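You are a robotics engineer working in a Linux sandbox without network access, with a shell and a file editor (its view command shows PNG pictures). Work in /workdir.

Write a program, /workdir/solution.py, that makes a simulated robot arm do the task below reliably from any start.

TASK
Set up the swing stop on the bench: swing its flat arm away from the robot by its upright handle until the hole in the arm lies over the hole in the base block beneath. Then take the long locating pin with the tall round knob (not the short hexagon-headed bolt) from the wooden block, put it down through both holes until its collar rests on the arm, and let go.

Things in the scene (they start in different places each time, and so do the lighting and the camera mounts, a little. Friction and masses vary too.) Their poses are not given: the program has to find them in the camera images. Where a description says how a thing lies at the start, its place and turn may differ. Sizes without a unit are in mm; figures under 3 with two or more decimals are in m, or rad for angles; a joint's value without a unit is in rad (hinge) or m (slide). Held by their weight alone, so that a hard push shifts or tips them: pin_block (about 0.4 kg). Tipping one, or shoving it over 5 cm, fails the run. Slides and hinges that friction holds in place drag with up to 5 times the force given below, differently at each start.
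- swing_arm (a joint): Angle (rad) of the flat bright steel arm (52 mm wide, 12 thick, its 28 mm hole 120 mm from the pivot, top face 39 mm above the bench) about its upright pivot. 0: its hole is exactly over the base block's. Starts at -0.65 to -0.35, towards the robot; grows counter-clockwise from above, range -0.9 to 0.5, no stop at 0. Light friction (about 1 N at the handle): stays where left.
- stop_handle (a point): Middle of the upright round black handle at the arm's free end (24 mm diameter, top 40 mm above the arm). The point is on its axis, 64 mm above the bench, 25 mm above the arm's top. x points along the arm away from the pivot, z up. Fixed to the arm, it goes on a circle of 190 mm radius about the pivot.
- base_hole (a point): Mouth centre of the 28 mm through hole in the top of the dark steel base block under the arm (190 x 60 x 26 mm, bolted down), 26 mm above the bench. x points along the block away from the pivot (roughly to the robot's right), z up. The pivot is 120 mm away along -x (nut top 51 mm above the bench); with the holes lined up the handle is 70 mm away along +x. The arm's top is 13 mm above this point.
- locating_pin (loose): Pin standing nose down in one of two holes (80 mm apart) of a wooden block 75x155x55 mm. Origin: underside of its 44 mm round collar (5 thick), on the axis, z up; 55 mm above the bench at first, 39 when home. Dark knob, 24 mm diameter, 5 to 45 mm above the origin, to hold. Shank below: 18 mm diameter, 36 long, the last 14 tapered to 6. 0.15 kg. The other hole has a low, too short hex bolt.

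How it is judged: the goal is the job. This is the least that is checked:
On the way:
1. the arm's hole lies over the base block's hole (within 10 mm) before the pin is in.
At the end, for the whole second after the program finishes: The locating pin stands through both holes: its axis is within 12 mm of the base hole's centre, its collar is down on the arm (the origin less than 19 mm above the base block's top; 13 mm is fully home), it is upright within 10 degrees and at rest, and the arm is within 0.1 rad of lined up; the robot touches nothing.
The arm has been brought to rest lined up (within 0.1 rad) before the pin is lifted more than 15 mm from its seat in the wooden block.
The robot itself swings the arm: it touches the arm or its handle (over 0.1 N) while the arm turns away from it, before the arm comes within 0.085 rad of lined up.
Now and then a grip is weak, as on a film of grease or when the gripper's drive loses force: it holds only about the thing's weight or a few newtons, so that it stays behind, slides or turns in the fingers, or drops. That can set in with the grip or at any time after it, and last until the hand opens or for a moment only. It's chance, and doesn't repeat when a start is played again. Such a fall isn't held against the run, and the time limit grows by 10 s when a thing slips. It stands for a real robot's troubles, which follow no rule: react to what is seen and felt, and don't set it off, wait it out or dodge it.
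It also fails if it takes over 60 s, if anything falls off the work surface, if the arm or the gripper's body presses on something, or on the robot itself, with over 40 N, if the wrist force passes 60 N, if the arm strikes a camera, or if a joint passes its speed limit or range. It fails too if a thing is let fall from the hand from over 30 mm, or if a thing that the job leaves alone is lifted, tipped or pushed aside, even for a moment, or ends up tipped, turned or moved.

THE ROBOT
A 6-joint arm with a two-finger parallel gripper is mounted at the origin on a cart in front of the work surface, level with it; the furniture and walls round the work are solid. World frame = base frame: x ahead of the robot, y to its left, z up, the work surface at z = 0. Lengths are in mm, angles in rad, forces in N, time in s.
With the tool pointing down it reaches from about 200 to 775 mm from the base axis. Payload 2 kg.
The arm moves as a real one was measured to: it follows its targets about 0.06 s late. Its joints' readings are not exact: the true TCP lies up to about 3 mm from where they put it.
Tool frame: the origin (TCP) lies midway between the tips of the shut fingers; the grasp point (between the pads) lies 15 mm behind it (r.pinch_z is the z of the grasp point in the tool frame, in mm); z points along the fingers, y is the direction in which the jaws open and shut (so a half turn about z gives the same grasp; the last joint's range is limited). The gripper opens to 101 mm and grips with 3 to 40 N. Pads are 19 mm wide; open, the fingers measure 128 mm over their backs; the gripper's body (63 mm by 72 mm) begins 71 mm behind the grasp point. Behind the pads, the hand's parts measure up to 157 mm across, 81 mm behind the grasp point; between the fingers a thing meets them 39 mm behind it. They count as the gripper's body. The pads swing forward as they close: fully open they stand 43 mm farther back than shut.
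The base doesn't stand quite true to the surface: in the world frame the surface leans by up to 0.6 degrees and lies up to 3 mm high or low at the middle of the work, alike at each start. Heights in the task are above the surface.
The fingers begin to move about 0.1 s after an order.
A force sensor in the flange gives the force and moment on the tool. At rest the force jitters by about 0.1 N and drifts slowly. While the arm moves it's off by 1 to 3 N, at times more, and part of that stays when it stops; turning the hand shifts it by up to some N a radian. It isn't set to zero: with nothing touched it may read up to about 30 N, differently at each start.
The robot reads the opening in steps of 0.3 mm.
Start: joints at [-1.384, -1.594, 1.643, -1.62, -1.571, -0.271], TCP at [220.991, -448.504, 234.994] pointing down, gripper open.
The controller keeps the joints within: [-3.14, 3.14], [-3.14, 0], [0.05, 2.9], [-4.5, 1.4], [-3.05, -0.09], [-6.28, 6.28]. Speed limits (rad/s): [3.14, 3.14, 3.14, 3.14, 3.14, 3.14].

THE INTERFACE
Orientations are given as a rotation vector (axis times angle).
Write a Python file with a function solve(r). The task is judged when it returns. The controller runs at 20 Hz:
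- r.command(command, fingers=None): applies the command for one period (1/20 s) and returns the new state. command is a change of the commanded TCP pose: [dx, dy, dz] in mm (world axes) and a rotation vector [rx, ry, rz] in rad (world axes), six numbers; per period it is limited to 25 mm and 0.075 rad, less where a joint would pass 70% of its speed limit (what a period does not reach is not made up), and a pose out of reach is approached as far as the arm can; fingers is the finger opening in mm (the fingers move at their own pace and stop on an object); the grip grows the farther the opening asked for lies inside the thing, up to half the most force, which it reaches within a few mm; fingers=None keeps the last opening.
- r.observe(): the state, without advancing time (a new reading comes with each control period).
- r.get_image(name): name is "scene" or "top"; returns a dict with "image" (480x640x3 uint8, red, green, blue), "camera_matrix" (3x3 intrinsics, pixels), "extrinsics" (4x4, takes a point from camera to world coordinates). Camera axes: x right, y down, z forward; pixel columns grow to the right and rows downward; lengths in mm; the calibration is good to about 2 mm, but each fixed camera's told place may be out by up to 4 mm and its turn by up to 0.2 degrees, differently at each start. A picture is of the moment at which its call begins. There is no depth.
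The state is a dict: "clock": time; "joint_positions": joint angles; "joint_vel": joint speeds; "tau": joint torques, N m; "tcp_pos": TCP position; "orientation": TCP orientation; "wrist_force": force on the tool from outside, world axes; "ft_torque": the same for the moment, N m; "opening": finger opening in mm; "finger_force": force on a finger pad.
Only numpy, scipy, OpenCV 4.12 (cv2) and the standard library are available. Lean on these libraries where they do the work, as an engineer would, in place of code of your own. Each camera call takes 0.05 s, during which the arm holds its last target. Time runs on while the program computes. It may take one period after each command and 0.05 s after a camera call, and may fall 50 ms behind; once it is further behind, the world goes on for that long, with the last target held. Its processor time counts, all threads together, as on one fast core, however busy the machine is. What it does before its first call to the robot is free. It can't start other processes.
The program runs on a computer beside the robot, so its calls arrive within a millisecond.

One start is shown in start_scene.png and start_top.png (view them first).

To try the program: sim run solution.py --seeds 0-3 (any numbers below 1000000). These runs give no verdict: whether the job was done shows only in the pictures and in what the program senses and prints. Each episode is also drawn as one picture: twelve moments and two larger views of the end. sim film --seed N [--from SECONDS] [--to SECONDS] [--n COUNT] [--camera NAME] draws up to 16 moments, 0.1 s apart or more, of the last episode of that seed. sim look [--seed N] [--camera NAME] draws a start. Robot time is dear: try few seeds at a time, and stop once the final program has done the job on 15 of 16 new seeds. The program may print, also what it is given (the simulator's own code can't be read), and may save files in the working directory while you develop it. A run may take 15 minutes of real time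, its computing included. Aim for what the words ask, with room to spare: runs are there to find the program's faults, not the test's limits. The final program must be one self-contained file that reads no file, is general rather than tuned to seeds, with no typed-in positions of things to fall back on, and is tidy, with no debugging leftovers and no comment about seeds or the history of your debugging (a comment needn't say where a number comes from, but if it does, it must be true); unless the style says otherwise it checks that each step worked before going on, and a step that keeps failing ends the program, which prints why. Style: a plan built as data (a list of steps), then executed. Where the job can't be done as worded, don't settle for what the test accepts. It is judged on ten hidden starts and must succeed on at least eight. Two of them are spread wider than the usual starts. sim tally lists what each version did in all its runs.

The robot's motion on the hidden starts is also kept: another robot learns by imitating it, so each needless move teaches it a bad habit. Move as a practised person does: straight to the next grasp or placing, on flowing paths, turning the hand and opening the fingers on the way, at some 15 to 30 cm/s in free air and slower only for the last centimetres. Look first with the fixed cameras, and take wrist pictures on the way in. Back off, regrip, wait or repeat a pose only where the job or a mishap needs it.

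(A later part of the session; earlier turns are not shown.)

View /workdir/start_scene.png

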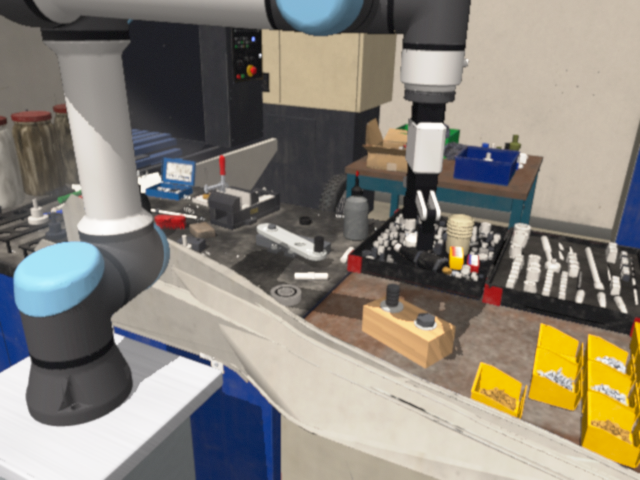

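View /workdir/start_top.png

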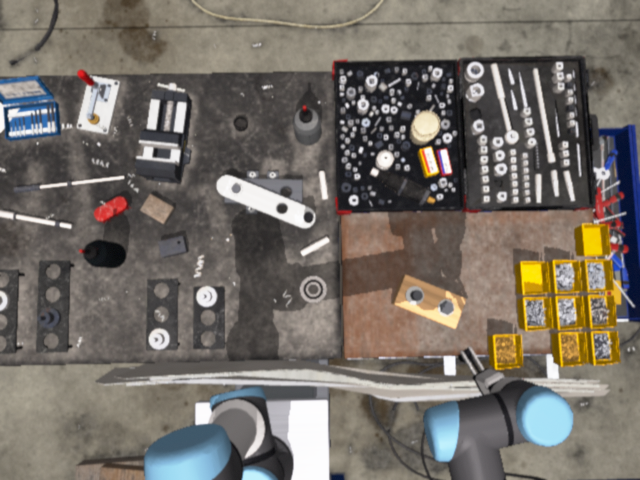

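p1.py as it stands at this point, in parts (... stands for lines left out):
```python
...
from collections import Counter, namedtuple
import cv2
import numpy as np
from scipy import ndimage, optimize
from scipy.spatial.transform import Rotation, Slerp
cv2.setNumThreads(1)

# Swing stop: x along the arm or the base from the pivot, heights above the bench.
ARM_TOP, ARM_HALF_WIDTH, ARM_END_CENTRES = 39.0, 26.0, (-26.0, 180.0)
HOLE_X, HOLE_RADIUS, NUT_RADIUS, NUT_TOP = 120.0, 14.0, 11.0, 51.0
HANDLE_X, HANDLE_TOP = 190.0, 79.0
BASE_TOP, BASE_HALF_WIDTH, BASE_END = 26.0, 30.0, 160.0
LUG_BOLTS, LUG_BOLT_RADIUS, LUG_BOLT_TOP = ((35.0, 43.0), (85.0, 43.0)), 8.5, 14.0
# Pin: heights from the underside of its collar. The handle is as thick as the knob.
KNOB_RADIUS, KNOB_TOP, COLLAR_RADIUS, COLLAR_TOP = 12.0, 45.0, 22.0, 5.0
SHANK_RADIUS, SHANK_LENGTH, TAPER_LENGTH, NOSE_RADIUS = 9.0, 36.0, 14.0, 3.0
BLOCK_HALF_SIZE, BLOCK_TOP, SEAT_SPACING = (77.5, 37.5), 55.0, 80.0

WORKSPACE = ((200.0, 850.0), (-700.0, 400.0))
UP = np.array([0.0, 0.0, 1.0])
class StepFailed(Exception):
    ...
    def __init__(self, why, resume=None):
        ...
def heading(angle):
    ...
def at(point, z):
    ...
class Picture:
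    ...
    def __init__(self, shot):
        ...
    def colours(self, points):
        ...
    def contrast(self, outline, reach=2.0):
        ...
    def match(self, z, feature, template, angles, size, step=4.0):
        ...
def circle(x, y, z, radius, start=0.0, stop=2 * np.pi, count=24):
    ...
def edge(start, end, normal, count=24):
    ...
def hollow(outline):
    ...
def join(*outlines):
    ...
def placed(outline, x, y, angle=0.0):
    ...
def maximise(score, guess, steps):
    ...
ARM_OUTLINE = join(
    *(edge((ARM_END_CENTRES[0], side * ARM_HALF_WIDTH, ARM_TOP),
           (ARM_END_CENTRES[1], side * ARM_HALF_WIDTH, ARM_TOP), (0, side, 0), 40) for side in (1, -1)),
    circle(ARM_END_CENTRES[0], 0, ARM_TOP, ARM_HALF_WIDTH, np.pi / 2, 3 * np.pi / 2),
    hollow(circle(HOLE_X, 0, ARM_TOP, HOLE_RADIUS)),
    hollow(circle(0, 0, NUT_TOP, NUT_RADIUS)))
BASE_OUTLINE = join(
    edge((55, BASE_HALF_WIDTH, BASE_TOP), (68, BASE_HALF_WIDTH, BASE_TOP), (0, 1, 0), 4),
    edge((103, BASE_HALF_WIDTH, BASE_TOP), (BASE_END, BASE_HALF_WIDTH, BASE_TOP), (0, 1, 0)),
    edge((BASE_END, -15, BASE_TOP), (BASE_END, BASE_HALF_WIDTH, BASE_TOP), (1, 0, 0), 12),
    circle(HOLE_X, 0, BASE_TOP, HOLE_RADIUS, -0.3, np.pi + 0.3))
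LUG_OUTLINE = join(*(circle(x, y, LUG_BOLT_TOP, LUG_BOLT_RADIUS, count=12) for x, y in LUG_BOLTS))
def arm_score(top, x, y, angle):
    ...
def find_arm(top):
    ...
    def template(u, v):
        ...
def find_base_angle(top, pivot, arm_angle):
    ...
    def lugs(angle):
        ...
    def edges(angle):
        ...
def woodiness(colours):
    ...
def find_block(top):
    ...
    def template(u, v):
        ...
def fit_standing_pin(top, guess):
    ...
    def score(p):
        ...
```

```bash
cd /workdir; sed -i 's/((35.0, 43.0), (85.0, 43.0))/((35.0, 44.0), (85.0, 44.0))/' p1.py
cat > p2.py <<'E'


# ---------------------------------------------------------------- moving

PERIOD, ACCELERATION, TURN_RATE = 0.05, 700.0, 1.2
FAST, NEAR, CAREFUL, CREEP = 280.0, 120.0, 60.0, 20.0


def pointing_down(jaw_angle):
    jaws = heading(jaw_angle)
    return Rotation.from_matrix(np.column_stack([np.cross(jaws, -UP), jaws, -UP]))


def rounded(corners, speeds, radius):
    """Dense points along a polyline with rounded corners, and the speed allowed at each."""
    corners = np.array(corners, float)
    legs = np.diff(corners, axis=0)
    lengths = np.linalg.norm(legs, axis=1) + 1e-9
    t = np.linspace(0, 1, 40)[:, None]
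    points, limits = [], []
    start = corners[0]
    for i, (leg, length) in enumerate(zip(legs, lengths)):
        corner, last = corners[i + 1], i == len(legs) - 1
        cut = 0.0 if last else min(radius, 0.5 * length, 0.5 * lengths[i + 1])
        entry = corner - cut * leg / length
        points.append(start + t * (entry - start))
        limits.append(np.full(len(t), speeds[i]))
        if not last:
            start = corner + cut * legs[i + 1] / lengths[i + 1]
            points.append((1 - t) ** 2 * entry + 2 * t * (1 - t) * corner + t ** 2 * start)
            limits.append(np.linspace(speeds[i], speeds[i + 1], len(t)))
    points, limits = np.vstack(points), np.concatenate(limits)
    distinct = np.r_[True, np.linalg.norm(np.diff(points, axis=0), axis=1) > 1e-6]
    return points[distinct], limits[distinct]


def timed(points, limits):
    """One point per control period, from rest to rest, within the acceleration limit."""
    if len(points) < 3:
        return points[-1:]
    ds = np.linalg.norm(np.diff(points, axis=0), axis=1)
    tangents = np.diff(points, axis=0) / ds[:, None]
    curvature = np.linalg.norm(np.diff(tangents, axis=0), axis=1) / (0.5 * (ds[1:] + ds[:-1]))
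    v = np.minimum(limits, np.r_[0, np.sqrt(ACCELERATION / (curvature + 1e-9)), 0])
    for i in range(len(ds)):
        v[i + 1] = min(v[i + 1], np.sqrt(v[i] ** 2 + 2 * ACCELERATION * ds[i]))
    for i in reversed(range(len(ds))):
        v[i] = min(v[i], np.sqrt(v[i + 1] ** 2 + 2 * ACCELERATION * ds[i]))
    times = np.r_[0, np.cumsum(2 * ds / (v[1:] + v[:-1]))]
    ticks = np.linspace(0, times[-1], int(np.ceil(times[-1] / PERIOD)) + 1)[1:]
    return np.column_stack([np.interp(ticks, times, axis) for axis in points.T])


class Hand:
    """The robot, driven by absolute TCP targets."""

    def __init__(self, robot):
        self.robot = robot
        self.state = robot.observe()
        self.position = np.array(self.state["tcp_pos"])
        self.rotation = Rotation.from_rotvec(self.state["orientation"])

    @property
    def force(self):
        return np.array(self.state["wrist_force"])

    @property
    def opening(self):
        return self.state["opening"]

    def look(self, camera):
        return Picture(self.robot.get_image(camera))

    def step(self, position=None, rotation=None, fingers=None):
        position = self.position if position is None else position
        rotation = self.rotation if rotation is None else rotation
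        change = np.r_[position - self.position, (rotation * self.rotation.inv()).as_rotvec()]
        self.state = self.robot.command(change, fingers=fingers)
        self.position, self.rotation = np.array(position), rotation

    def hold(self, periods, fingers=None):
        for _ in range(periods):
            self.step(fingers=fingers)

    def follow(self, path, rotation=None, fingers=None, until=None, turning=(0.0, 0.8)):
        rotation = self.rotation if rotation is None else rotation
        share = np.interp(np.arange(1, len(path) + 1) / len(path), turning, (0, 1))
        turn = Slerp([0, 1], Rotation.concatenate([self.rotation, rotation]))(share ** 2 * (3 - 2 * share))
        for i, point in enumerate(path):
            self.step(point, turn[i], fingers)
            if until and until():
                return True
        return False

    def glide(self, legs, radius=40.0, **options):
        corners, speeds = zip(*legs)
        return self.follow(timed(*rounded([self.position, *corners], speeds, radius)), **options)


def solve(r):
    hand = Hand(r)
    top = hand.look("top"); hand.look("scene")
    pivot, a, _ = find_arm(top); b = find_base_angle(top, pivot, a)[0]
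    pin = max((fit_standing_pin(top, s) for s in find_block(top)[0]), key=lambda t: t[1])[0]
    handle = pivot + HANDLE_X * heading(a)
    r.mark("reach")
    hand.glide([(at(handle, 125), FAST), (at(handle, 50), NEAR)], rotation=pointing_down(b + np.pi / 2 + np.pi), fingers=52)
    hand.hold(4)
    r.mark("close")
    for w in np.arange(50, 21, -2.0): hand.step(fingers=w)
    hand.hold(6)
    r.mark("swing")
    arc = at(pivot, 50) + HANDLE_X * heading(np.linspace(a, b, 60))
    hand.follow(timed(arc, np.full(60, NEAR)))
    r.mark("open")
    hand.hold(6, 52)
    r.mark("topin")
    hand.glide([(at(hand.position, 140), FAST), (at(pin, 140), FAST), (at(pin, 68), NEAR)], rotation=pointing_down(b), turning=(0.15, 0.85))
    top = hand.look("top"); hand.look("scene")
    a2 = max(b + np.arange(-0.3, 0.3, 0.003), key=lambda t: arm_score(top, *pivot[:2], t))
    print("residual", a2 - b, arm_score(top, *pivot[:2], a2))
    hand.hold(2)
    r.mark("close2")
    for w in np.arange(50, 14, -2.0): hand.step(fingers=w)
    hand.hold(5)
    hole = pivot + HOLE_X * heading(b)
    r.mark("carry")
    hand.glide([(at(pin, 150), FAST), (at(hole, 150), FAST), (at(hole, 100), NEAR)])
    hand.look("top"); hand.look("scene")
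    f0 = hand.force
    r.mark("insert")
    hand.glide([(at(hole, 60), CAREFUL), (at(hole, 44), CREEP)], until=lambda: hand.force[2] - f0[2] > 5)
    r.mark("stop")
    hand.hold(4)
    hand.hold(6, 44)
    r.mark("away")
    hand.glide([(at(hole, 130), FAST)])
    hand.look("top"); hand.look("scene")
E
cat > wrap.py <<'E'


# ---- development wrapper
import pickle as _pk, time as _tm
_solve = solve
class _Log:
    def __init__(s, r): s.r=r; s.pinch_z=r.pinch_z; s.log=[]; s.ims=[]; s.tag=''; s.f=None
    def mark(s,t): s.tag=t
    def observe(s): return s.r.observe()
    def command(s,c,fingers=None):
        st=s.r.command(c,fingers=fingers)
        if fingers is not None: s.f=fingers
        s.log.append(dict(st,tag=s.tag,cmd=np.array(c),fing=s.f)); return st
    def get_image(s,n):
        d=s.r.get_image(n); s.ims.append(dict(d,name=n,tag=s.tag,state=s.r.observe())); return d
def solve(r):
    global _L
    L=_L=_Log(r)
    try: _solve(L)
    finally:
        for n in ('top','scene'): L.tag='end'; L.get_image(n)
        fn='data/run_%d.pkl'%(_tm.time()*1000); _pk.dump((L.log,L.ims),open(fn,'wb')); print(fn)
E
cat > show.py <<'E'
import pickle,sys,glob,numpy as np
fn=sys.argv[1] if sys.argv[1].endswith('pkl') else sorted(glob.glob('data/run*'))[int(sys.argv[1])]
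log,ims=pickle.load(open(fn,'rb'));f0=log[0]['wrist_force'];t0=log[0]['ft_torque']
np.set_printoptions(suppress=True,linewidth=200,formatter={'float':lambda x:'%6.1f'%x})
for s in log:
    if len(sys.argv)>2 and not any(k in s['tag'] for k in sys.argv[2:]): continue
    print('%5.2f %-8s'%(s['clock'],s['tag'][:12]),s['tcp_pos'],s['wrist_force']-f0,(s['ft_torque']-t0)*1000,'ask %.1f op %.1f ff %.1f'%(s['fing'] or 0,s['opening'],s['finger_force']))
E
cat p1.py p2.py wrap.py > dev.py; sim run dev.py --seeds 0; python3 show.py -1
```

```text
seed 0: ran (15.02 s, 0.07 s of it while the program computed)
  peaks (forces smoothed over 0.04 s; joint_speed as a share of its limit): {'wrist_N': 15.9, 'joint_speed': 0.6}
  printed:
    residual 0.024000000000000243 88.48366
    data/run_1799223450827.pkl
seed 0 drawn, picture: /workdir/pics/film_13_0.png
1 run
 0.23 reach    [ 221.3 -448.1  234.9] [   0.0    0.0    0.0] [   0.0    0.0    0.0] ask 52.0 op 100.9 ff 0.0
 0.28 reach    [ 222.6 -446.2  234.2] [   0.5   -0.0   -0.1] [ 113.5  -75.3   -3.8] ask 52.0 op 100.9 ff 0.0
 0.33 reach    [ 224.4 -443.7  233.6] [   0.4    0.6    0.4] [ 134.6 -100.3   -6.1] ask 52.0 op 98.2 ff 0.0
 0.38 reach    [ 226.3 -440.9  232.8] [  -0.4    0.9    1.0] [  88.7  -59.2   -1.3] ask 52.0 op 94.5 ff 0.0
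 0.42 reach    [ 228.9 -437.1  231.8] [  -0.8   -0.5    0.9] [ -10.6   11.0  -10.1] ask 52.0 op 90.0 ff 0.0
 0.47 reach    [ 232.9 -431.4  230.1] [   0.7   -0.4   -0.4] [  40.4  -24.9    0.6] ask 52.0 op 84.8 ff 0.0
 0.53 reach    [ 238.1 -423.9  228.1] [   0.1    0.2   -1.3] [  60.2  -33.8   -0.2] ask 52.0 op 78.8 ff 0.0
 0.57 reach    [ 244.3 -415.1  225.6] [  -0.7    1.2   -1.2] [  64.3  -44.2    0.4] ask 52.0 op 71.8 ff 0.0
 0.62 reach    [ 251.3 -405.0  222.8] [  -0.4    0.7   -0.5] [  79.5  -74.3   -6.8] ask 52.0 op 64.2 ff 0.0
 0.68 reach    [ 258.8 -394.1  219.8] [  -0.8    1.1    0.3] [ 136.5  -99.1    1.3] ask 52.0 op 56.1 ff 0.0
 0.72 reach    [ 266.6 -383.0  216.8] [   0.0   -0.5   -0.3] [ 160.9 -122.3    6.4] ask 52.0 op 52.1 ff 0.0
 0.78 reach    [ 274.3 -371.9  213.7] [  -0.4    0.9    0.9] [ 168.1 -118.7   -1.3] ask 52.0 op 52.1 ff 0.0
 0.82 reach    [ 282.1 -360.7  210.6] [   0.2    0.2    0.2] [ 163.3 -127.5   -4.4] ask 52.0 op 52.1 ff 0.0
 0.88 reach    [ 289.8 -349.6  207.5] [   1.0    0.5   -0.7] [ 176.8 -123.8    5.3] ask 52.0 op 52.1 ff 0.0
 0.93 reach    [ 297.5 -338.5  204.5] [   1.3    0.1   -1.1] [ 170.1 -137.9   -2.3] ask 52.0 op 52.1 ff 0.0
 0.97 reach    [ 305.2 -327.4  201.4] [   0.3    0.1   -0.5] [ 167.3 -136.6    3.6] ask 52.0 op 52.1 ff 0.0
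 1.02 reach    [ 313.0 -316.2  198.3] [   3.5    1.3   -0.1] [ 171.4 -153.4   10.9] ask 52.0 op 52.1 ff 0.0
 1.07 reach    [ 320.7 -305.1  195.2] [   1.4    1.4    0.2] [ 167.0 -135.4    5.5] ask 52.0 op 52.1 ff 0.0
 1.12 reach    [ 328.4 -294.0  192.1] [   1.7    1.0   -0.1] [ 165.8 -159.4   -1.2] ask 52.0 op 52.1 ff 0.0
 1.18 reach    [ 336.1 -282.9  189.0] [   2.1   -0.5   -0.0] [ 165.4 -151.9    8.0] ask 52.0 op 52.1 ff 0.0
 1.23 reach    [ 343.9 -271.8  185.9] [   2.5    0.2   -0.1] [ 167.4 -168.2   -2.6] ask 52.0 op 52.1 ff 0.0
 1.27 reach    [ 351.6 -260.7  182.8] [   1.5    0.1    0.1] [ 166.2 -160.0    2.9] ask 52.0 op 52.1 ff 0.0
 1.32 reach    [ 359.3 -249.5  179.8] [   1.3    0.2   -0.4] [ 167.8 -170.4    5.7] ask 52.0 op 52.1 ff 0.0
 1.38 reach    [ 367.0 -238.4  176.7] [   2.3    1.4   -1.2] [ 167.8 -164.6    0.2] ask 52.0 op 52.1 ff 0.0
 1.43 reach    [ 374.7 -227.3  173.5] [   2.7   -0.2   -1.4] [ 176.7 -175.9    4.2] ask 52.0 op 52.1 ff 0.0
 1.48 reach    [ 382.5 -216.2  170.5] [   2.6    0.2    0.2] [ 166.5 -167.4   -1.4] ask 52.0 op 52.1 ff 0.0
 1.52 reach    [ 390.2 -205.1  167.4] [   2.0    0.5    0.4] [ 177.0 -178.9   -3.0] ask 52.0 op 52.1 ff 0.0
 1.57 reach    [ 397.9 -194.0  164.3] [   2.3    0.2   -0.1] [ 173.1 -194.9    0.3] ask 52.0 op 52.1 ff 0.0
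 1.62 reach    [ 405.6 -182.8  161.2] [   3.1    0.7    1.1] [ 185.3 -197.9    3.8] ask 52.0 op 52.1 ff 0.0
 1.68 reach    [ 413.4 -171.7  158.1] [   2.7   -0.9   -0.1] [ 182.2 -197.2    2.8] ask 52.0 op 52.1 ff 0.0
 1.73 reach    [ 421.1 -160.6  155.1] [   3.6    0.5   -0.5] [ 179.1 -200.7    7.7] ask 52.0 op 52.1 ff 0.0
 1.77 reach    [ 428.8 -149.5  152.0] [   2.8    0.7   -0.5] [ 176.6 -207.9    7.3] ask 52.0 op 52.1 ff 0.0
 1.82 reach    [ 436.5 -138.4  148.9] [   3.4   -0.3    0.2] [ 174.4 -224.7    7.7] ask 52.0 op 52.1 ff 0.0
 1.88 reach    [ 444.2 -127.3  145.8] [   3.6   -0.7   -0.1] [ 176.7 -208.7    2.0] ask 52.0 op 52.1 ff 0.0
 1.93 reach    [ 452.0 -116.1  142.7] [   4.7   -0.2   -0.2] [ 172.6 -221.4    2.7] ask 52.0 op 52.1 ff 0.0
 1.98 reach    [ 459.6 -105.0  139.6] [   3.6   -1.4   -0.0] [ 186.2 -240.8   10.9] ask 52.0 op 52.1 ff 0.0
 2.02 reach    [ 467.1  -94.2  136.6] [   4.5   -0.0   -0.8] [ 235.7 -266.5    7.1] ask 52.0 op 52.1 ff 0.0
 2.08 reach    [ 474.0  -84.3  133.8] [   3.9   -0.3   -0.2] [ 267.8 -291.4    7.0] ask 52.0 op 52.1 ff 0.0
 2.12 reach    [ 480.0  -75.7  130.6] [   3.3    0.1    0.4] [ 294.7 -306.5    6.6] ask 52.0 op 52.1 ff 0.0
 2.17 reach    [ 484.9  -68.7  126.7] [   3.2   -0.1    0.5] [ 268.6 -299.5    6.9] ask 52.0 op 52.1 ff 0.0
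 2.23 reach    [ 488.8  -63.2  121.7] [   3.3   -0.5    0.8] [ 250.3 -301.9    0.8] ask 52.0 op 52.1 ff 0.0
 2.27 reach    [ 491.8  -58.9  115.6] [   4.4    0.2    1.1] [ 247.3 -287.1    5.4] ask 52.0 op 52.1 ff 0.0
 2.33 reach    [ 494.0  -55.7  108.6] [   4.3    0.3    0.6] [ 253.1 -299.0    4.5] ask 52.0 op 52.1 ff 0.0
 2.38 reach    [ 495.3  -53.7  101.1] [   3.3   -0.6   -0.2] [ 249.6 -270.9    3.8] ask 52.0 op 52.1 ff 0.0
 2.42 reach    [ 495.8  -52.7   94.0] [   3.9   -0.3   -0.7] [ 220.1 -264.9   10.1] ask 52.0 op 52.1 ff 0.0
 2.48 reach    [ 496.0  -52.4   87.6] [   3.5   -0.4   -0.3] [ 195.8 -251.9    8.9] ask 52.0 op 52.1 ff 0.0
 2.52 reach    [ 496.1  -52.4   81.6] [   3.1   -1.0    0.2] [ 172.3 -246.3   -0.8] ask 52.0 op 52.1 ff 0.0
 2.58 reach    [ 496.1  -52.4   75.7] [   3.6   -0.9    0.5] [ 178.3 -240.5    4.9] ask 52.0 op 52.1 ff 0.0
 2.62 reach    [ 496.1  -52.4   69.8] [   4.0   -1.1    0.0] [ 173.5 -240.8    8.7] ask 52.0 op 52.1 ff 0.0
 2.67 reach    [ 496.1  -52.5   63.9] [   4.0   -0.3   -0.2] [ 183.2 -234.4   11.1] ask 52.0 op 52.1 ff 0.0
 2.73 reach    [ 496.0  -52.4   58.3] [   4.0   -0.3   -1.6] [ 172.4 -229.1    5.7] ask 52.0 op 52.1 ff 0.0
 2.77 reach    [ 495.9  -52.4   53.8] [   4.1   -0.4   -1.6] [ 185.3 -230.1    5.3] ask 52.0 op 52.1 ff 0.0
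 2.83 reach    [ 495.8  -52.4   51.2] [   3.6   -0.6   -0.5] [ 167.9 -236.5   11.8] ask 52.0 op 52.1 ff 0.0
 2.88 reach    [ 495.9  -52.4   50.0] [   3.8   -1.0   -0.6] [ 172.6 -232.1   10.5] ask 52.0 op 52.1 ff 0.0
 2.92 reach    [ 495.9  -52.4   49.8] [   4.1   -0.9   -0.1] [ 178.4 -231.4    2.5] ask 52.0 op 52.1 ff 0.0
 2.98 reach    [ 496.0  -52.5   49.9] [   3.8   -0.9    0.2] [ 164.5 -231.1   10.2] ask 52.0 op 52.1 ff 0.0
 3.02 reach    [ 496.1  -52.5   50.0] [   3.9   -0.7    0.2] [ 173.5 -237.1   11.2] ask 52.0 op 52.1 ff 0.0
 3.08 close    [ 496.1  -52.5   50.0] [   4.0   -0.7   -0.0] [ 175.8 -248.3   17.0] ask 50.0 op 52.1 ff 0.0
 3.12 close    [ 496.1  -52.5   50.0] [   4.1   -0.5   -0.1] [ 175.2 -234.0    9.8] ask 48.0 op 52.1 ff 0.0
 3.17 close    [ 496.1  -52.5   50.0] [   3.9   -0.7   -0.1] [ 180.8 -236.2    6.4] ask 46.0 op 50.0 ff 0.0
 3.23 close    [ 496.1  -52.5   50.0] [   4.1   -0.8    0.0] [ 170.9 -242.8   11.7] ask 44.0 op 48.2 ff 0.0
 3.27 close    [ 496.1  -52.5   50.0] [   3.9   -0.6   -0.2] [ 189.4 -243.3   15.6] ask 42.0 op 46.1 ff 0.0
 3.33 close    [ 496.1  -52.5   50.0] [   4.0   -0.8    0.0] [ 176.4 -233.3    8.4] ask 40.0 op 43.9 ff 0.0
 3.38 close    [ 496.1  -52.5   50.0] [   3.9   -0.8    0.0] [ 177.0 -252.1    3.8] ask 38.0 op 42.1 ff 0.0
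 3.42 close    [ 496.1  -52.5   50.0] [   4.1   -0.8   -0.0] [ 171.8 -244.3    3.6] ask 36.0 op 40.0 ff 0.0
 3.48 close    [ 496.1  -52.5   50.0] [   4.1   -0.7    0.1] [ 175.7 -246.6   15.0] ask 34.0 op 38.2 ff 0.0
 3.52 close    [ 496.1  -52.5   50.0] [   4.1   -0.7   -0.1] [ 178.9 -239.7    8.4] ask 32.0 op 36.1 ff 0.0
 3.58 close    [ 496.1  -52.5   50.0] [   3.8   -0.7   -0.0] [ 174.6 -234.0    3.4] ask 30.0 op 33.9 ff 0.0
 3.62 close    [ 496.1  -52.5   50.0] [   2.7   -0.5    1.1] [ 245.6  145.4    9.7] ask 28.0 op 32.1 ff 0.6
 3.67 close    [ 496.0  -52.5   50.0] [   2.2   -1.2    1.3] [ -30.4  326.9   28.7] ask 26.0 op 30.0 ff 0.9
 3.73 close    [ 495.9  -52.6   50.0] [   1.8   -1.8    1.2] [-129.4  373.2   28.2] ask 24.0 op 28.2 ff 0.9
 3.77 close    [ 495.9  -52.6   50.0] [   2.0   -1.8    1.0] [-168.2  382.1   25.4] ask 22.0 op 26.1 ff 0.9
 3.83 close    [ 495.9  -52.6   50.0] [   1.7   -2.2    1.5] [-257.6  441.4   25.0] ask 22.0 op 24.2 ff 1.5
 3.88 close    [ 496.1  -52.7   50.1] [   1.6   -2.4    2.7] [-285.9  419.8   78.7] ask 22.0 op 23.3 ff 17.5
 3.92 close    [ 496.0  -52.7   50.1] [   1.5   -2.3    2.8] [-334.9  390.3   76.7] ask 22.0 op 23.3 ff 17.4
 3.98 close    [ 496.1  -52.7   50.1] [   1.8   -2.4    3.0] [-332.3  370.6   72.8] ask 22.0 op 23.3 ff 17.4
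 4.03 close    [ 496.1  -52.7   50.1] [   1.6   -2.4    2.8] [-329.7  380.2   75.4] ask 22.0 op 23.3 ff 17.4
 4.08 close    [ 496.1  -52.7   50.1] [   1.6   -2.3    2.9] [-330.4  385.0   81.2] ask 22.0 op 23.3 ff 17.4
 4.12 swing    [ 496.2  -52.8   50.1] [   0.6   -2.3    3.6] [-253.8  636.0   89.7] ask 22.0 op 23.3 ff 17.5
 4.17 swing    [ 496.9  -53.4   50.1] [  -0.3   -1.9    3.9] [-196.1  872.3  204.9] ask 22.0 op 23.3 ff 17.6
 4.22 swing    [ 498.7  -54.4   50.1] [  -1.5   -1.9    4.1] [-207.5 1360.8  403.7] ask 22.0 op 23.3 ff 17.6
 4.28 swing    [ 502.0  -56.5   50.1] [  -2.2   -3.0    4.0] [-539.7 1504.2  394.7] ask 22.0 op 23.3 ff 17.4
 4.33 swing    [ 506.5  -59.2   50.1] [  -3.2   -4.2    3.3] [-931.1 1571.3  389.4] ask 22.0 op 23.3 ff 17.1
 4.38 swing    [ 511.5  -62.1   50.1] [  -3.3   -4.9    4.0] [-1310.7 1635.6  394.4] ask 22.0 op 23.3 ff 17.0
 4.42 swing    [ 516.7  -64.9   50.1] [  -1.6   -3.0    3.5] [-602.8 1111.0  354.9] ask 22.0 op 23.3 ff 17.1
 4.47 swing    [ 522.2  -67.0   50.1] [   0.5    0.2    3.5] [ 258.9  674.7  378.1] ask 22.0 op 23.3 ff 17.0
 4.53 swing    [ 527.6  -69.0   50.2] [   0.3   -0.1    3.7] [ 194.7  718.8  358.2] ask 22.0 op 23.3 ff 17.0
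 4.58 swing    [ 533.0  -71.0   50.2] [   0.1   -0.3    3.4] [ 264.8  733.0  394.5] ask 22.0 op 23.3 ff 17.0
 4.62 swing    [ 538.5  -73.0   50.2] [  -0.1   -1.9    4.5] [   7.2  907.4  427.8] ask 22.0 op 23.3 ff 17.6
 4.67 swing    [ 544.0  -74.9   50.2] [  -0.8   -2.6    4.5] [-203.5 1032.2  459.3] ask 22.0 op 23.3 ff 18.6
 4.72 swing    [ 549.5  -76.5   50.2] [  -0.6   -2.2    4.9] [-265.8 1057.0  477.7] ask 22.0 op 23.3 ff 19.6
 4.78 swing    [ 555.1  -78.0   50.2] [  -1.2   -3.1    5.1] [-292.7 1028.3  499.6] ask 22.0 op 23.3 ff 20.4
 4.83 swing    [ 560.4  -79.2   50.2] [   0.0   -2.3    4.5] [-263.9  903.9  504.9] ask 22.0 op 23.3 ff 20.9
 4.88 swing    [ 564.4  -80.0   50.3] [   0.3   -2.7    5.2] [-229.4  814.5  499.1] ask 22.0 op 23.3 ff 21.0
 4.92 swing    [ 566.9  -80.5   50.3] [   0.3   -2.0    5.9] [-197.2  826.3  497.7] ask 22.0 op 23.3 ff 21.1
 4.97 open     [ 568.1  -80.6   50.3] [   0.0   -2.2    5.9] [-205.5  839.6  493.8] ask 52.0 op 23.3 ff 21.1
 5.03 open     [ 568.3  -80.7   50.3] [  -0.7   -2.1    6.1] [-267.5  918.2  495.7] ask 52.0 op 23.3 ff 21.1
 5.08 open     [ 568.3  -80.4   50.1] [   3.6   -0.8   -0.5] [ 198.8 -217.2   13.2] ask 52.0 op 28.2 ff 0.0
 5.12 open     [ 568.2  -80.4   50.0] [   3.0   -0.7   -0.3] [ 187.3 -215.9    8.2] ask 52.0 op 34.5 ff 0.0
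 5.17 open     [ 568.2  -80.4   50.0] [   3.3   -0.8   -0.1] [ 173.4 -208.6    7.4] ask 52.0 op 40.9 ff 0.0
 5.22 open     [ 568.2  -80.3   50.0] [   3.4   -0.6   -0.2] [ 173.6 -211.5    5.4] ask 52.0 op 47.3 ff 0.0
 5.28 topin    [ 568.2  -80.3   50.1] [   3.4   -1.0   -0.7] [ 176.9 -217.5    7.3] ask 52.0 op 51.8 ff 0.0
 5.33 topin    [ 568.1  -80.3   51.1] [   3.6   -0.6   -1.6] [ 186.8 -209.1    9.5] ask 52.0 op 52.1 ff 0.0
 5.38 topin    [ 568.0  -80.3   53.3] [   3.5   -0.3   -1.2] [ 180.7 -221.6   10.2] ask 52.0 op 52.1 ff 0.0
 5.42 topin    [ 568.0  -80.3   57.3] [   3.4   -0.8   -1.6] [ 163.4 -230.3   12.0] ask 52.0 op 52.1 ff 0.0
 5.47 topin    [ 568.0  -80.3   63.1] [   3.5   -0.7   -1.2] [ 181.9 -220.6   10.8] ask 52.0 op 52.1 ff 0.0
 5.53 topin    [ 568.0  -80.3   70.5] [   3.6   -1.2   -0.5] [ 171.7 -225.1    5.7] ask 52.0 op 52.1 ff 0.0
 5.58 topin    [ 568.0  -80.3   79.7] [   3.3   -0.6   -0.8] [ 183.2 -225.2    6.2] ask 52.0 op 52.1 ff 0.0
 5.62 topin    [ 568.1  -80.3   90.4] [   3.2   -0.3   -0.9] [ 181.5 -232.0    8.5] ask 52.0 op 52.1 ff 0.0
 5.67 topin    [ 568.2  -80.6  101.6] [   4.6   -0.2    0.9] [ 243.2 -248.8    8.1] ask 52.0 op 52.1 ff 0.0
 5.72 topin    [ 568.2  -81.7  111.8] [   4.8   -0.9    1.6] [ 277.3 -265.1    1.8] ask 52.0 op 52.1 ff 0.0
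 5.78 topin    [ 567.7  -83.9  120.0] [   3.8   -0.7    0.8] [ 281.5 -225.6   10.1] ask 52.0 op 52.1 ff 0.0
 5.83 topin    [ 567.0  -87.4  126.5] [   4.0   -0.5    0.6] [ 271.7 -236.5   10.2] ask 52.0 op 52.1 ff 0.0
 5.88 topin    [ 565.9  -91.9  131.6] [   3.9   -0.3    0.9] [ 287.5 -239.6    4.5] ask 52.0 op 52.1 ff 0.0
 5.92 topin    [ 564.6  -97.8  135.5] [   4.2    0.8    1.6] [ 297.0 -235.1   12.2] ask 52.0 op 52.1 ff 0.0
 5.97 topin    [ 563.1 -105.1  138.3] [   3.6    0.6    1.3] [ 323.5 -229.4    7.5] ask 52.0 op 52.1 ff 0.0
 6.03 topin    [ 561.1 -114.2  139.8] [   2.9    1.9    1.5] [ 320.7 -205.3    8.8] ask 52.0 op 52.1 ff 0.0
 6.08 topin    [ 558.7 -124.9  140.2] [   2.5    2.5    0.5] [ 327.8 -200.6    8.6] ask 52.0 op 52.1 ff 0.0
 6.12 topin    [ 556.0 -137.3  140.2] [   1.9    1.7    0.1] [ 254.9 -180.1   -8.0] ask 52.0 op 52.1 ff 0.0
 6.17 topin    [ 553.1 -150.5  140.1] [   0.8    0.6    1.6] [ 210.0 -158.1   -4.6] ask 52.0 op 52.1 ff 0.0
 6.22 topin    [ 550.1 -164.0  140.0] [   0.1   -0.5    0.2] [ 178.8 -126.6   -1.8] ask 52.0 op 52.1 ff 0.0
 6.28 topin    [ 547.2 -177.4  140.0] [  -0.4    1.1    0.1] [ 188.5 -132.3   -2.5] ask 52.0 op 52.1 ff 0.0
 6.33 topin    [ 544.3 -190.9  140.0] [  -0.7    0.4    1.5] [ 181.2 -104.1    8.7] ask 52.0 op 52.1 ff 0.0
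 6.38 topin    [ 541.4 -204.3  140.0] [   0.7    1.1   -0.6] [ 161.1 -101.9   -0.8] ask 52.0 op 52.1 ff 0.0
 6.42 topin    [ 538.4 -217.7  140.0] [  -1.6    1.3   -1.2] [ 164.8  -77.7   -1.1] ask 52.0 op 52.1 ff 0.0
 6.47 topin    [ 535.5 -231.2  140.0] [  -1.6    1.5    0.2] [ 155.3  -79.0   -7.4] ask 52.0 op 52.1 ff 0.0
 6.53 topin    [ 532.6 -244.6  140.0] [  -2.2   -0.2   -0.4] [ 132.0  -68.0  -19.6] ask 52.0 op 52.1 ff 0.0
 6.58 topin    [ 529.7 -258.0  140.0] [  -2.7    0.7   -0.1] [ 138.6  -60.1   -5.2] ask 52.0 op 52.1 ff 0.0
 6.62 topin    [ 526.8 -271.4  140.0] [  -2.6    1.1    0.2] [ 119.7  -40.8  -16.2] ask 52.0 op 52.1 ff 0.0
 6.67 topin    [ 523.9 -284.8  140.0] [  -2.1    0.5    0.5] [  93.9  -14.0  -15.4] ask 52.0 op 52.1 ff 0.0
 6.72 topin    [ 521.1 -297.6  140.0] [  -2.0   -0.0    0.6] [  -4.6   -7.5  -22.1] ask 52.0 op 52.1 ff 0.0
 6.78 topin    [ 518.5 -309.3  139.9] [  -3.6   -0.4   -0.2] [ -31.3   18.5  -23.2] ask 52.0 op 52.1 ff 0.0
 6.83 topin    [ 516.4 -319.3  139.4] [  -2.4   -0.7    0.7] [ -61.8   -5.7  -26.0] ask 52.0 op 52.1 ff 0.0
 6.88 topin    [ 514.6 -327.5  137.7] [  -3.3   -0.7    1.7] [ -55.6   12.7  -22.0] ask 52.0 op 52.1 ff 0.0
 6.92 topin    [ 513.2 -334.1  134.7] [  -5.0   -0.0    1.4] [ -50.8   10.8  -14.6] ask 52.0 op 52.1 ff 0.0
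 6.97 topin    [ 512.1 -339.1  130.6] [  -4.1   -0.4    1.2] [ -31.5   12.7  -21.7] ask 52.0 op 52.1 ff 0.0
 7.03 topin    [ 511.2 -343.0  125.2] [  -4.2   -1.3    0.8] [ -70.2   15.4  -36.2] ask 52.0 op 52.1 ff 0.0
 7.08 topin    [ 510.7 -345.7  118.6] [  -4.5   -0.8    1.1] [ -56.4   16.5  -29.2] ask 52.0 op 52.1 ff 0.0
 7.12 topin    [ 510.3 -347.1  111.7] [  -5.1   -0.5    0.9] [ -33.8   11.6  -29.0] ask 52.0 op 52.1 ff 0.0
 7.17 topin    [ 510.1 -347.5  105.2] [  -5.1   -0.1    0.2] [   4.3   10.0  -24.8] ask 52.0 op 52.1 ff 0.0
 7.22 topin    [ 510.1 -347.6   99.2] [  -4.5   -0.3   -0.0] [  15.8   -7.1  -34.6] ask 52.0 op 52.1 ff 0.0
 7.28 topin    [ 510.1 -347.5   93.3] [  -4.6   -0.8   -0.4] [  22.9  -11.6  -30.1] ask 52.0 op 52.1 ff 0.0
 7.33 topin    [ 510.2 -347.5   87.5] [  -4.0   -0.4    0.1] [   9.6    0.3  -34.6] ask 52.0 op 52.1 ff 0.0
 7.38 topin    [ 510.2 -347.5   81.6] [  -4.0   -0.4    0.1] [  24.0   -2.8  -37.7] ask 52.0 op 52.1 ff 0.0
 7.42 topin    [ 510.1 -347.4   76.1] [  -5.2   -0.1   -0.6] [  22.4    5.8  -31.0] ask 52.0 op 52.1 ff 0.0
 7.47 topin    [ 510.0 -347.4   71.7] [  -4.6   -0.2   -0.8] [  25.6   -2.2  -31.8] ask 52.0 op 52.1 ff 0.0
 7.53 topin    [ 510.0 -347.3   69.0] [  -4.3   -0.1   -0.7] [  40.7  -10.3  -32.9] ask 52.0 op 52.1 ff 0.0
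 7.67 topin    [ 510.1 -347.5   67.9] [  -4.5   -0.2    0.2] [  37.9  -10.3  -34.1] ask 52.0 op 52.1 ff 0.0
 7.72 topin    [ 510.2 -347.5   68.0] [  -4.6   -0.3    0.1] [  38.4  -12.9  -28.7] ask 52.0 op 52.1 ff 0.0
 7.78 close2   [ 510.2 -347.5   68.0] [  -4.3   -0.1    0.0] [  33.6  -12.8  -27.3] ask 50.0 op 52.1 ff 0.0
 7.83 close2   [ 510.2 -347.5   68.0] [  -4.4   -0.2   -0.1] [  32.3  -11.5  -31.5] ask 48.0 op 52.1 ff 0.0
 7.88 close2   [ 510.2 -347.5   68.0] [  -4.3    0.0   -0.3] [  42.3  -15.6  -27.1] ask 46.0 op 50.0 ff 0.0
 7.92 close2   [ 510.2 -347.5   68.0] [  -4.3   -0.1    0.1] [  34.5   -9.4  -30.3] ask 44.0 op 48.2 ff 0.0
 7.97 close2   [ 510.2 -347.5   68.0] [  -4.4   -0.2   -0.1] [  34.8  -21.3  -29.4] ask 42.0 op 46.1 ff 0.0
 8.03 close2   [ 510.2 -347.5   68.0] [  -4.3   -0.3    0.0] [  26.3  -13.3  -35.4] ask 40.0 op 43.9 ff 0.0
 8.07 close2   [ 510.2 -347.5   68.0] [  -4.1    0.0   -0.0] [  34.4  -12.8  -39.7] ask 38.0 op 42.1 ff 0.0
 8.12 close2   [ 510.2 -347.5   68.0] [  -4.3   -0.1   -0.0] [  29.7  -20.2  -35.2] ask 36.0 op 40.0 ff 0.0
 8.18 close2   [ 510.2 -347.5   68.0] [  -4.2   -0.0    0.1] [  40.8  -25.5  -40.2] ask 34.0 op 38.2 ff 0.0
 8.22 close2   [ 510.2 -347.5   68.0] [  -4.2   -0.3    0.1] [  31.6  -16.3  -30.1] ask 32.0 op 36.1 ff 0.0
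 8.28 close2   [ 510.2 -347.5   68.0] [  -4.1   -0.1   -0.1] [  35.8  -15.0  -24.0] ask 30.0 op 33.9 ff 0.0
 8.32 close2   [ 510.2 -347.5   68.0] [  -4.3   -0.5   -0.0] [  30.0  -17.9  -39.8] ask 28.0 op 32.1 ff 0.0
 8.38 close2   [ 510.2 -347.5   68.0] [  -4.2   -0.1   -0.4] [  26.9  -18.1  -32.5] ask 26.0 op 30.0 ff 0.0
 8.43 close2   [ 510.2 -347.5   68.0] [  -4.2   -0.2   -0.1] [  41.0  -10.7  -25.0] ask 24.0 op 28.2 ff 0.0
 8.47 close2   [ 510.2 -347.5   68.0] [  -4.3   -0.2    0.2] [  32.6  -10.5  -32.2] ask 22.0 op 26.1 ff 0.0
 8.53 close2   [ 510.2 -347.5   68.0] [  -4.5   -0.2    0.2] [ -30.3  -10.9  -30.6] ask 20.0 op 23.9 ff 0.2
 8.57 close2   [ 510.2 -347.6   68.2] [  -4.5   -0.5    1.7] [  29.9   44.5  -26.2] ask 18.0 op 23.0 ff 18.2
 8.62 close2   [ 510.2 -347.6   68.2] [  -4.5   -0.4    1.8] [   9.9   43.0  -26.7] ask 16.0 op 23.0 ff 18.2
 8.68 close2   [ 510.2 -347.6   68.2] [  -4.6   -0.3    1.7] [  10.7   40.2  -22.5] ask 16.0 op 23.0 ff 18.2
 8.72 close2   [ 510.2 -347.6   68.2] [  -4.4   -0.3    1.8] [  12.9   35.1  -25.7] ask 16.0 op 23.0 ff 18.2
 8.78 close2   [ 510.2 -347.6   68.2] [  -4.2   -0.3    1.7] [   0.9   35.4  -24.2] ask 16.0 op 23.0 ff 18.2
 8.82 close2   [ 510.2 -347.6   68.2] [  -4.6   -0.3    1.9] [   8.0   28.9  -30.7] ask 16.0 op 23.0 ff 18.2
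 8.88 close2   [ 510.2 -347.6   68.2] [  -4.5   -0.5    1.6] [  10.4   36.7  -23.5] ask 16.0 op 23.0 ff 18.2
 8.93 carry    [ 510.2 -347.5   68.3] [  -4.6   -0.2   -1.6] [  31.3  -13.6  -26.9] ask 16.0 op 23.0 ff 17.8
 8.97 carry    [ 510.0 -347.3   68.9] [  -4.5   -0.9   -2.4] [  37.8   -2.0  -32.1] ask 16.0 op 23.0 ff 17.8
 9.03 carry    [ 509.9 -347.2   71.1] [  -4.9   -0.7   -2.6] [  29.9   16.8  -32.4] ask 16.0 op 23.0 ff 17.8
 9.07 carry    [ 509.9 -347.2   75.1] [  -4.9   -1.0   -2.8] [  22.0    2.6  -25.9] ask 16.0 op 23.0 ff 17.8
 9.12 carry    [ 509.9 -347.2   80.9] [  -4.5   -0.5   -2.4] [  23.6   -6.7  -29.7] ask 16.0 op 23.0 ff 17.8
 9.18 carry    [ 509.9 -347.2   88.3] [  -4.7   -0.6   -3.0] [  38.1   -1.4  -27.5] ask 16.0 op 23.0 ff 17.8
 9.22 carry    [ 509.9 -347.2   97.5] [  -5.3   -0.8   -4.0] [  31.4   12.2  -32.0] ask 16.0 op 23.0 ff 17.9
 9.28 carry    [ 510.1 -347.2  108.1] [  -4.5   -0.7   -1.4] [ -15.5    0.6  -26.3] ask 16.0 op 23.0 ff 17.9
 9.32 carry    [ 510.3 -346.7  118.5] [  -4.2   -1.1   -1.2] [-116.0    9.9  -38.1] ask 16.0 op 23.0 ff 17.9
 9.38 carry    [ 510.8 -344.9  127.4] [  -4.8   -1.4   -0.9] [-113.2   19.5  -42.0] ask 16.0 op 23.0 ff 17.9
 9.43 carry    [ 511.4 -341.9  134.5] [  -4.9   -1.1   -0.3] [-110.8   41.4  -26.4] ask 16.0 op 23.0 ff 17.9
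 9.47 carry    [ 512.3 -337.6  140.0] [  -4.5   -1.9   -0.9] [-109.8   14.6  -30.2] ask 16.0 op 23.0 ff 17.9
 9.53 carry    [ 513.4 -332.1  144.2] [  -4.8   -1.3   -1.8] [-126.1   21.4  -30.1] ask 16.0 op 23.0 ff 17.9
 9.57 carry    [ 514.8 -325.2  147.3] [  -4.5   -1.8   -1.5] [-156.0   51.7  -21.7] ask 16.0 op 23.0 ff 17.9
 9.62 carry    [ 516.6 -316.7  149.2] [  -3.4   -1.8   -0.5] [-177.3   28.9  -28.2] ask 16.0 op 23.0 ff 17.9
 9.68 carry    [ 518.7 -306.4  149.9] [  -4.2   -2.7   -0.5] [-174.2   36.6  -25.6] ask 16.0 op 23.0 ff 17.9
 9.72 carry    [ 521.1 -294.4  149.9] [  -5.1   -1.6   -2.8] [-123.7   20.1  -30.8] ask 16.0 op 23.0 ff 17.9
 9.78 carry    [ 523.8 -281.2  149.8] [  -4.6   -0.8   -2.0] [ -33.6   -5.1  -27.7] ask 16.0 op 23.0 ff 17.9
 9.82 carry    [ 526.6 -267.7  149.8] [  -3.9   -0.6   -2.1] [  14.3   -5.3  -31.4] ask 16.0 op 23.0 ff 17.9
 9.88 carry    [ 529.4 -254.2  149.8] [  -5.2   -0.6   -1.6] [  14.3   -9.0  -29.2] ask 16.0 op 23.0 ff 17.9
 9.93 carry    [ 532.2 -240.7  149.8] [  -4.8   -0.3   -2.6] [   9.6  -11.5  -31.1] ask 16.0 op 23.0 ff 17.9
 9.97 carry    [ 535.0 -227.2  149.9] [  -6.3   -0.1   -2.1] [  14.6   -9.4  -28.8] ask 16.0 op 23.0 ff 17.9
10.03 carry    [ 537.8 -213.7  149.9] [  -4.9    1.0   -3.6] [  23.5    1.1  -23.8] ask 16.0 op 23.0 ff 17.9
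10.07 carry    [ 540.6 -200.3  149.9] [  -4.7    0.4   -2.2] [  17.9  -16.6  -30.5] ask 16.0 op 23.0 ff 17.9
10.12 carry    [ 543.3 -186.8  149.9] [  -4.2    0.0   -2.8] [  14.9  -21.5  -29.8] ask 16.0 op 23.0 ff 17.9
10.18 carry    [ 546.1 -173.4  149.9] [  -5.0    0.0   -1.9] [  -3.1   -6.5  -32.5] ask 16.0 op 23.0 ff 17.9
10.22 carry    [ 548.9 -159.9  149.9] [  -6.2    0.2   -1.5] [   6.9  -21.0  -32.5] ask 16.0 op 23.0 ff 17.9
10.28 carry    [ 551.7 -146.5  149.9] [  -5.7   -1.6   -1.8] [  11.7  -15.8  -29.8] ask 16.0 op 23.0 ff 17.9
10.32 carry    [ 554.5 -133.0  149.9] [  -4.1   -0.9   -1.9] [  26.4   -3.7  -30.3] ask 16.0 op 23.0 ff 17.9
10.38 carry    [ 557.2 -119.5  149.9] [  -4.7   -1.2   -2.4] [  24.4  -11.9  -29.3] ask 16.0 op 23.0 ff 17.9
10.43 carry    [ 560.0 -106.1  149.9] [  -4.3   -0.6   -1.6] [  21.7  -22.5  -26.5] ask 16.0 op 23.0 ff 17.9
10.47 carry    [ 562.8  -92.6  149.9] [  -4.0   -0.7   -1.3] [  26.9  -21.8  -23.4] ask 16.0 op 23.0 ff 17.9
10.53 carry    [ 565.6  -79.2  149.9] [  -4.7   -1.2   -1.2] [  22.5   -9.6  -34.4] ask 16.0 op 23.0 ff 17.9
10.57 carry    [ 568.3  -65.9  149.9] [  -4.7   -0.7   -1.1] [ 116.5  -30.9  -28.2] ask 16.0 op 23.0 ff 17.9
10.62 carry    [ 570.8  -53.7  149.9] [  -3.6   -0.7   -1.6] [ 161.6  -41.1  -23.5] ask 16.0 op 23.0 ff 17.9
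10.68 carry    [ 573.0  -42.9  149.9] [  -4.2   -0.3   -0.6] [ 182.5  -46.1  -33.2] ask 16.0 op 23.0 ff 17.9
10.72 carry    [ 575.0  -33.8  149.7] [  -4.0   -0.3   -0.9] [ 202.0  -51.2  -28.2] ask 16.0 op 23.0 ff 17.9
10.78 carry    [ 576.5  -26.5  148.6] [  -5.3   -0.5   -0.6] [ 204.1  -51.7  -27.2] ask 16.0 op 23.0 ff 17.9
10.82 carry    [ 577.7  -20.9  146.3] [  -4.7   -1.0   -1.1] [ 159.9  -47.7  -35.3] ask 16.0 op 23.0 ff 17.9
10.88 carry    [ 578.6  -16.7  142.7] [  -4.9   -0.5   -0.9] [ 140.3  -41.1  -32.5] ask 16.0 op 23.0 ff 17.9
10.93 carry    [ 579.2  -13.7  138.0] [  -4.3   -0.8   -1.4] [ 134.9  -46.0  -31.7] ask 16.0 op 23.0 ff 17.9
10.97 carry    [ 579.6  -11.9  131.9] [  -4.2   -0.5   -1.3] [ 158.9  -52.9  -32.4] ask 16.0 op 23.0 ff 17.9
11.03 carry    [ 579.6  -11.2  125.5] [  -4.4   -0.9   -1.3] [  83.7  -30.1  -31.9] ask 16.0 op 23.0 ff 17.9
11.07 carry    [ 579.5  -11.1  119.4] [  -4.9   -0.4   -2.5] [  37.1  -15.1  -30.9] ask 16.0 op 23.0 ff 17.9
11.12 carry    [ 579.5  -11.2  113.5] [  -5.1   -1.0   -1.6] [  21.0  -19.6  -34.9] ask 16.0 op 23.0 ff 17.9
11.18 carry    [ 579.5  -11.2  107.9] [  -5.6   -0.3   -2.7] [  27.2  -17.5  -32.8] ask 16.0 op 23.0 ff 17.9
11.22 carry    [ 579.3  -11.2  103.5] [  -4.6   -0.3   -2.6] [  26.3   -5.3  -30.0] ask 16.0 op 23.0 ff 17.9
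11.28 carry    [ 579.3  -11.2  100.8] [  -5.5   -0.5   -2.4] [  27.9   14.1  -29.5] ask 16.0 op 23.0 ff 17.9
11.43 insert   [ 579.5  -11.2   99.6] [  -4.7   -0.7   -1.6] [  20.0  -13.9  -31.7] ask 16.0 op 23.0 ff 17.9
11.47 insert   [ 579.7  -11.3   98.8] [  -4.6   -0.6   -1.7] [  25.1  -20.0  -29.8] ask 16.0 op 23.0 ff 17.9
11.53 insert   [ 579.7  -11.3   96.7] [  -4.8   -0.6   -1.6] [  40.7  -22.1  -33.4] ask 16.0 op 23.0 ff 17.9
11.57 insert   [ 579.6  -11.3   93.8] [  -4.5   -0.5   -1.4] [  27.4  -28.6  -28.5] ask 16.0 op 23.0 ff 17.9
11.62 insert   [ 579.6  -11.3   90.8] [  -5.0   -0.8   -1.0] [  30.6  -13.7  -27.4] ask 16.0 op 23.0 ff 17.9
11.68 insert   [ 579.5  -11.3   87.8] [  -4.8   -1.2   -1.3] [  31.6  -14.8  -23.3] ask 16.0 op 23.0 ff 17.9
11.72 insert   [ 579.5  -11.3   84.8] [  -4.3   -1.0   -1.0] [  40.4  -39.2  -30.0] ask 16.0 op 23.0 ff 17.9
11.78 insert   [ 579.5  -11.2   81.9] [  -4.5   -0.8   -1.2] [  30.7  -19.1  -39.3] ask 16.0 op 23.0 ff 17.9
11.82 insert   [ 579.5  -11.2   78.9] [  -5.0   -0.7   -1.3] [  26.0  -24.7  -25.6] ask 16.0 op 23.0 ff 17.9
11.88 insert   [ 579.5  -11.3   76.0] [  -4.9   -1.1   -1.9] [  33.5  -31.9  -34.2] ask 16.0 op 23.0 ff 17.9
11.93 insert   [ 579.5  -11.2   73.0] [  -4.1   -1.0   -1.3] [  31.7  -32.8  -35.2] ask 16.0 op 23.0 ff 17.9
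11.97 insert   [ 579.5  -11.2   70.0] [  -4.3   -1.1   -1.9] [  25.3  -26.9  -27.5] ask 16.0 op 23.0 ff 17.9
12.03 insert   [ 579.5  -11.2   67.1] [  -4.7   -1.2   -2.2] [  14.4  -21.0  -32.4] ask 16.0 op 23.0 ff 17.9
12.07 insert   [ 579.5  -11.2   64.4] [  -4.4   -0.2   -1.9] [  28.6  -19.7  -21.4] ask 16.0 op 23.0 ff 17.9
12.12 insert   [ 579.5  -11.2   62.0] [  -4.2   -0.8   -1.7] [  27.1  -22.3  -36.2] ask 16.0 op 23.0 ff 17.9
12.18 insert   [ 579.5  -11.2   59.9] [  -4.5   -0.7   -2.1] [  26.8  -19.6  -28.0] ask 16.0 op 23.0 ff 17.9
12.22 insert   [ 579.5  -11.2   58.0] [  -4.8   -0.3   -1.5] [  24.4  -19.4  -23.0] ask 16.0 op 23.0 ff 17.9
12.28 insert   [ 579.5  -11.2   56.4] [  -5.0   -0.0   -1.8] [  35.8   -7.7  -20.4] ask 16.0 op 23.0 ff 17.9
12.32 insert   [ 579.5  -11.3   54.9] [  -9.4    0.4   17.0] [ 295.1 1316.0   -3.6] ask 16.0 op 23.0 ff 20.3
12.38 stop     [ 580.3  -11.4   54.9] [  -6.9    0.4   17.4] [ 353.3  657.1   42.0] ask 16.0 op 23.0 ff 20.0
12.43 stop     [ 580.5  -11.4   54.9] [  -7.1    0.3   15.5] [ 350.3  735.4   33.4] ask 16.0 op 23.0 ff 19.8
12.47 stop     [ 580.4  -11.4   54.9] [  -6.9    0.1   14.8] [ 308.8  586.0   27.3] ask 16.0 op 23.0 ff 19.7
12.53 stop     [ 580.5  -11.4   54.9] [  -6.6   -0.0   14.2] [ 308.9  540.2   36.7] ask 16.0 op 23.0 ff 19.7
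12.57 stop     [ 580.5  -11.4   54.9] [  -6.5   -0.1   14.4] [ 300.3  532.1   32.4] ask 44.0 op 23.0 ff 19.7
12.62 stop     [ 580.5  -11.4   54.9] [  -6.4   -0.0   14.2] [ 297.0  528.3   33.4] ask 44.0 op 23.0 ff 19.7
12.68 stop     [ 579.9  -11.3   54.3] [  -5.0   -0.6   -0.2] [  38.7   33.0  -22.8] ask 44.0 op 28.2 ff 0.0
12.72 stop     [ 579.7  -11.3   53.9] [  -4.8   -0.3    0.3] [  34.7   14.8  -25.0] ask 44.0 op 34.5 ff 0.0
12.78 stop     [ 579.6  -11.3   53.8] [  -4.8   -0.3    0.3] [  37.1  -11.1  -32.8] ask 44.0 op 40.9 ff 0.0
12.82 stop     [ 579.6  -11.3   53.8] [  -4.5   -0.3    0.2] [  30.5  -20.7  -35.4] ask 44.0 op 43.9 ff 0.0
12.88 away     [ 579.6  -11.3   53.9] [  -4.8   -0.2   -0.3] [  32.2  -17.5  -31.8] ask 44.0 op 43.9 ff 0.0
12.93 away     [ 579.5  -11.3   54.9] [  -4.6   -0.8   -0.6] [  26.8   -4.6  -35.7] ask 44.0 op 43.9 ff 0.0
12.97 away     [ 579.5  -11.2   56.9] [  -4.1   -0.9   -0.8] [  18.2   -6.9  -29.8] ask 44.0 op 43.9 ff 0.0
13.03 away     [ 579.4  -11.2   60.5] [  -4.4   -1.4   -1.3] [  18.2    3.9  -26.7] ask 44.0 op 43.9 ff 0.0
13.07 away     [ 579.4  -11.2   65.8] [  -3.9   -0.2   -1.2] [  31.7  -11.8  -28.6] ask 44.0 op 43.9 ff 0.0
13.12 away     [ 579.4  -11.2   72.7] [  -5.0   -0.6   -0.4] [  23.9    3.0  -27.7] ask 44.0 op 43.9 ff 0.0
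13.18 away     [ 579.4  -11.2   81.2] [  -4.7   -0.3   -0.6] [  26.2    6.4  -30.8] ask 44.0 op 43.9 ff 0.0
13.22 away     [ 579.5  -11.3   91.0] [  -5.0   -0.9   -0.6] [  18.5   -5.9  -38.5] ask 44.0 op 43.9 ff 0.0
13.28 away     [ 579.7  -11.3  101.0] [  -5.1   -0.1   -0.8] [  10.8  -15.7  -31.7] ask 44.0 op 43.9 ff 0.0
13.32 away     [ 579.8  -11.3  109.9] [  -4.3   -1.1    0.5] [  23.7    6.2  -31.5] ask 44.0 op 43.9 ff 0.0
13.38 away     [ 579.9  -11.3  117.1] [  -4.5    0.2   -0.1] [  28.3  -10.9  -25.3] ask 44.0 op 43.9 ff 0.0
13.43 away     [ 579.9  -11.3  122.7] [  -4.5    0.2    0.9] [  30.6    3.9  -22.9] ask 44.0 op 43.9 ff 0.0
13.47 away     [ 579.9  -11.3  126.6] [  -5.2   -0.3    0.8] [  18.9   -5.5  -26.0] ask 44.0 op 43.9 ff 0.0
13.53 away     [ 579.9  -11.3  128.9] [  -4.9   -0.2    0.1] [  32.0   -8.4  -27.7] ask 44.0 op 43.9 ff 0.0
```

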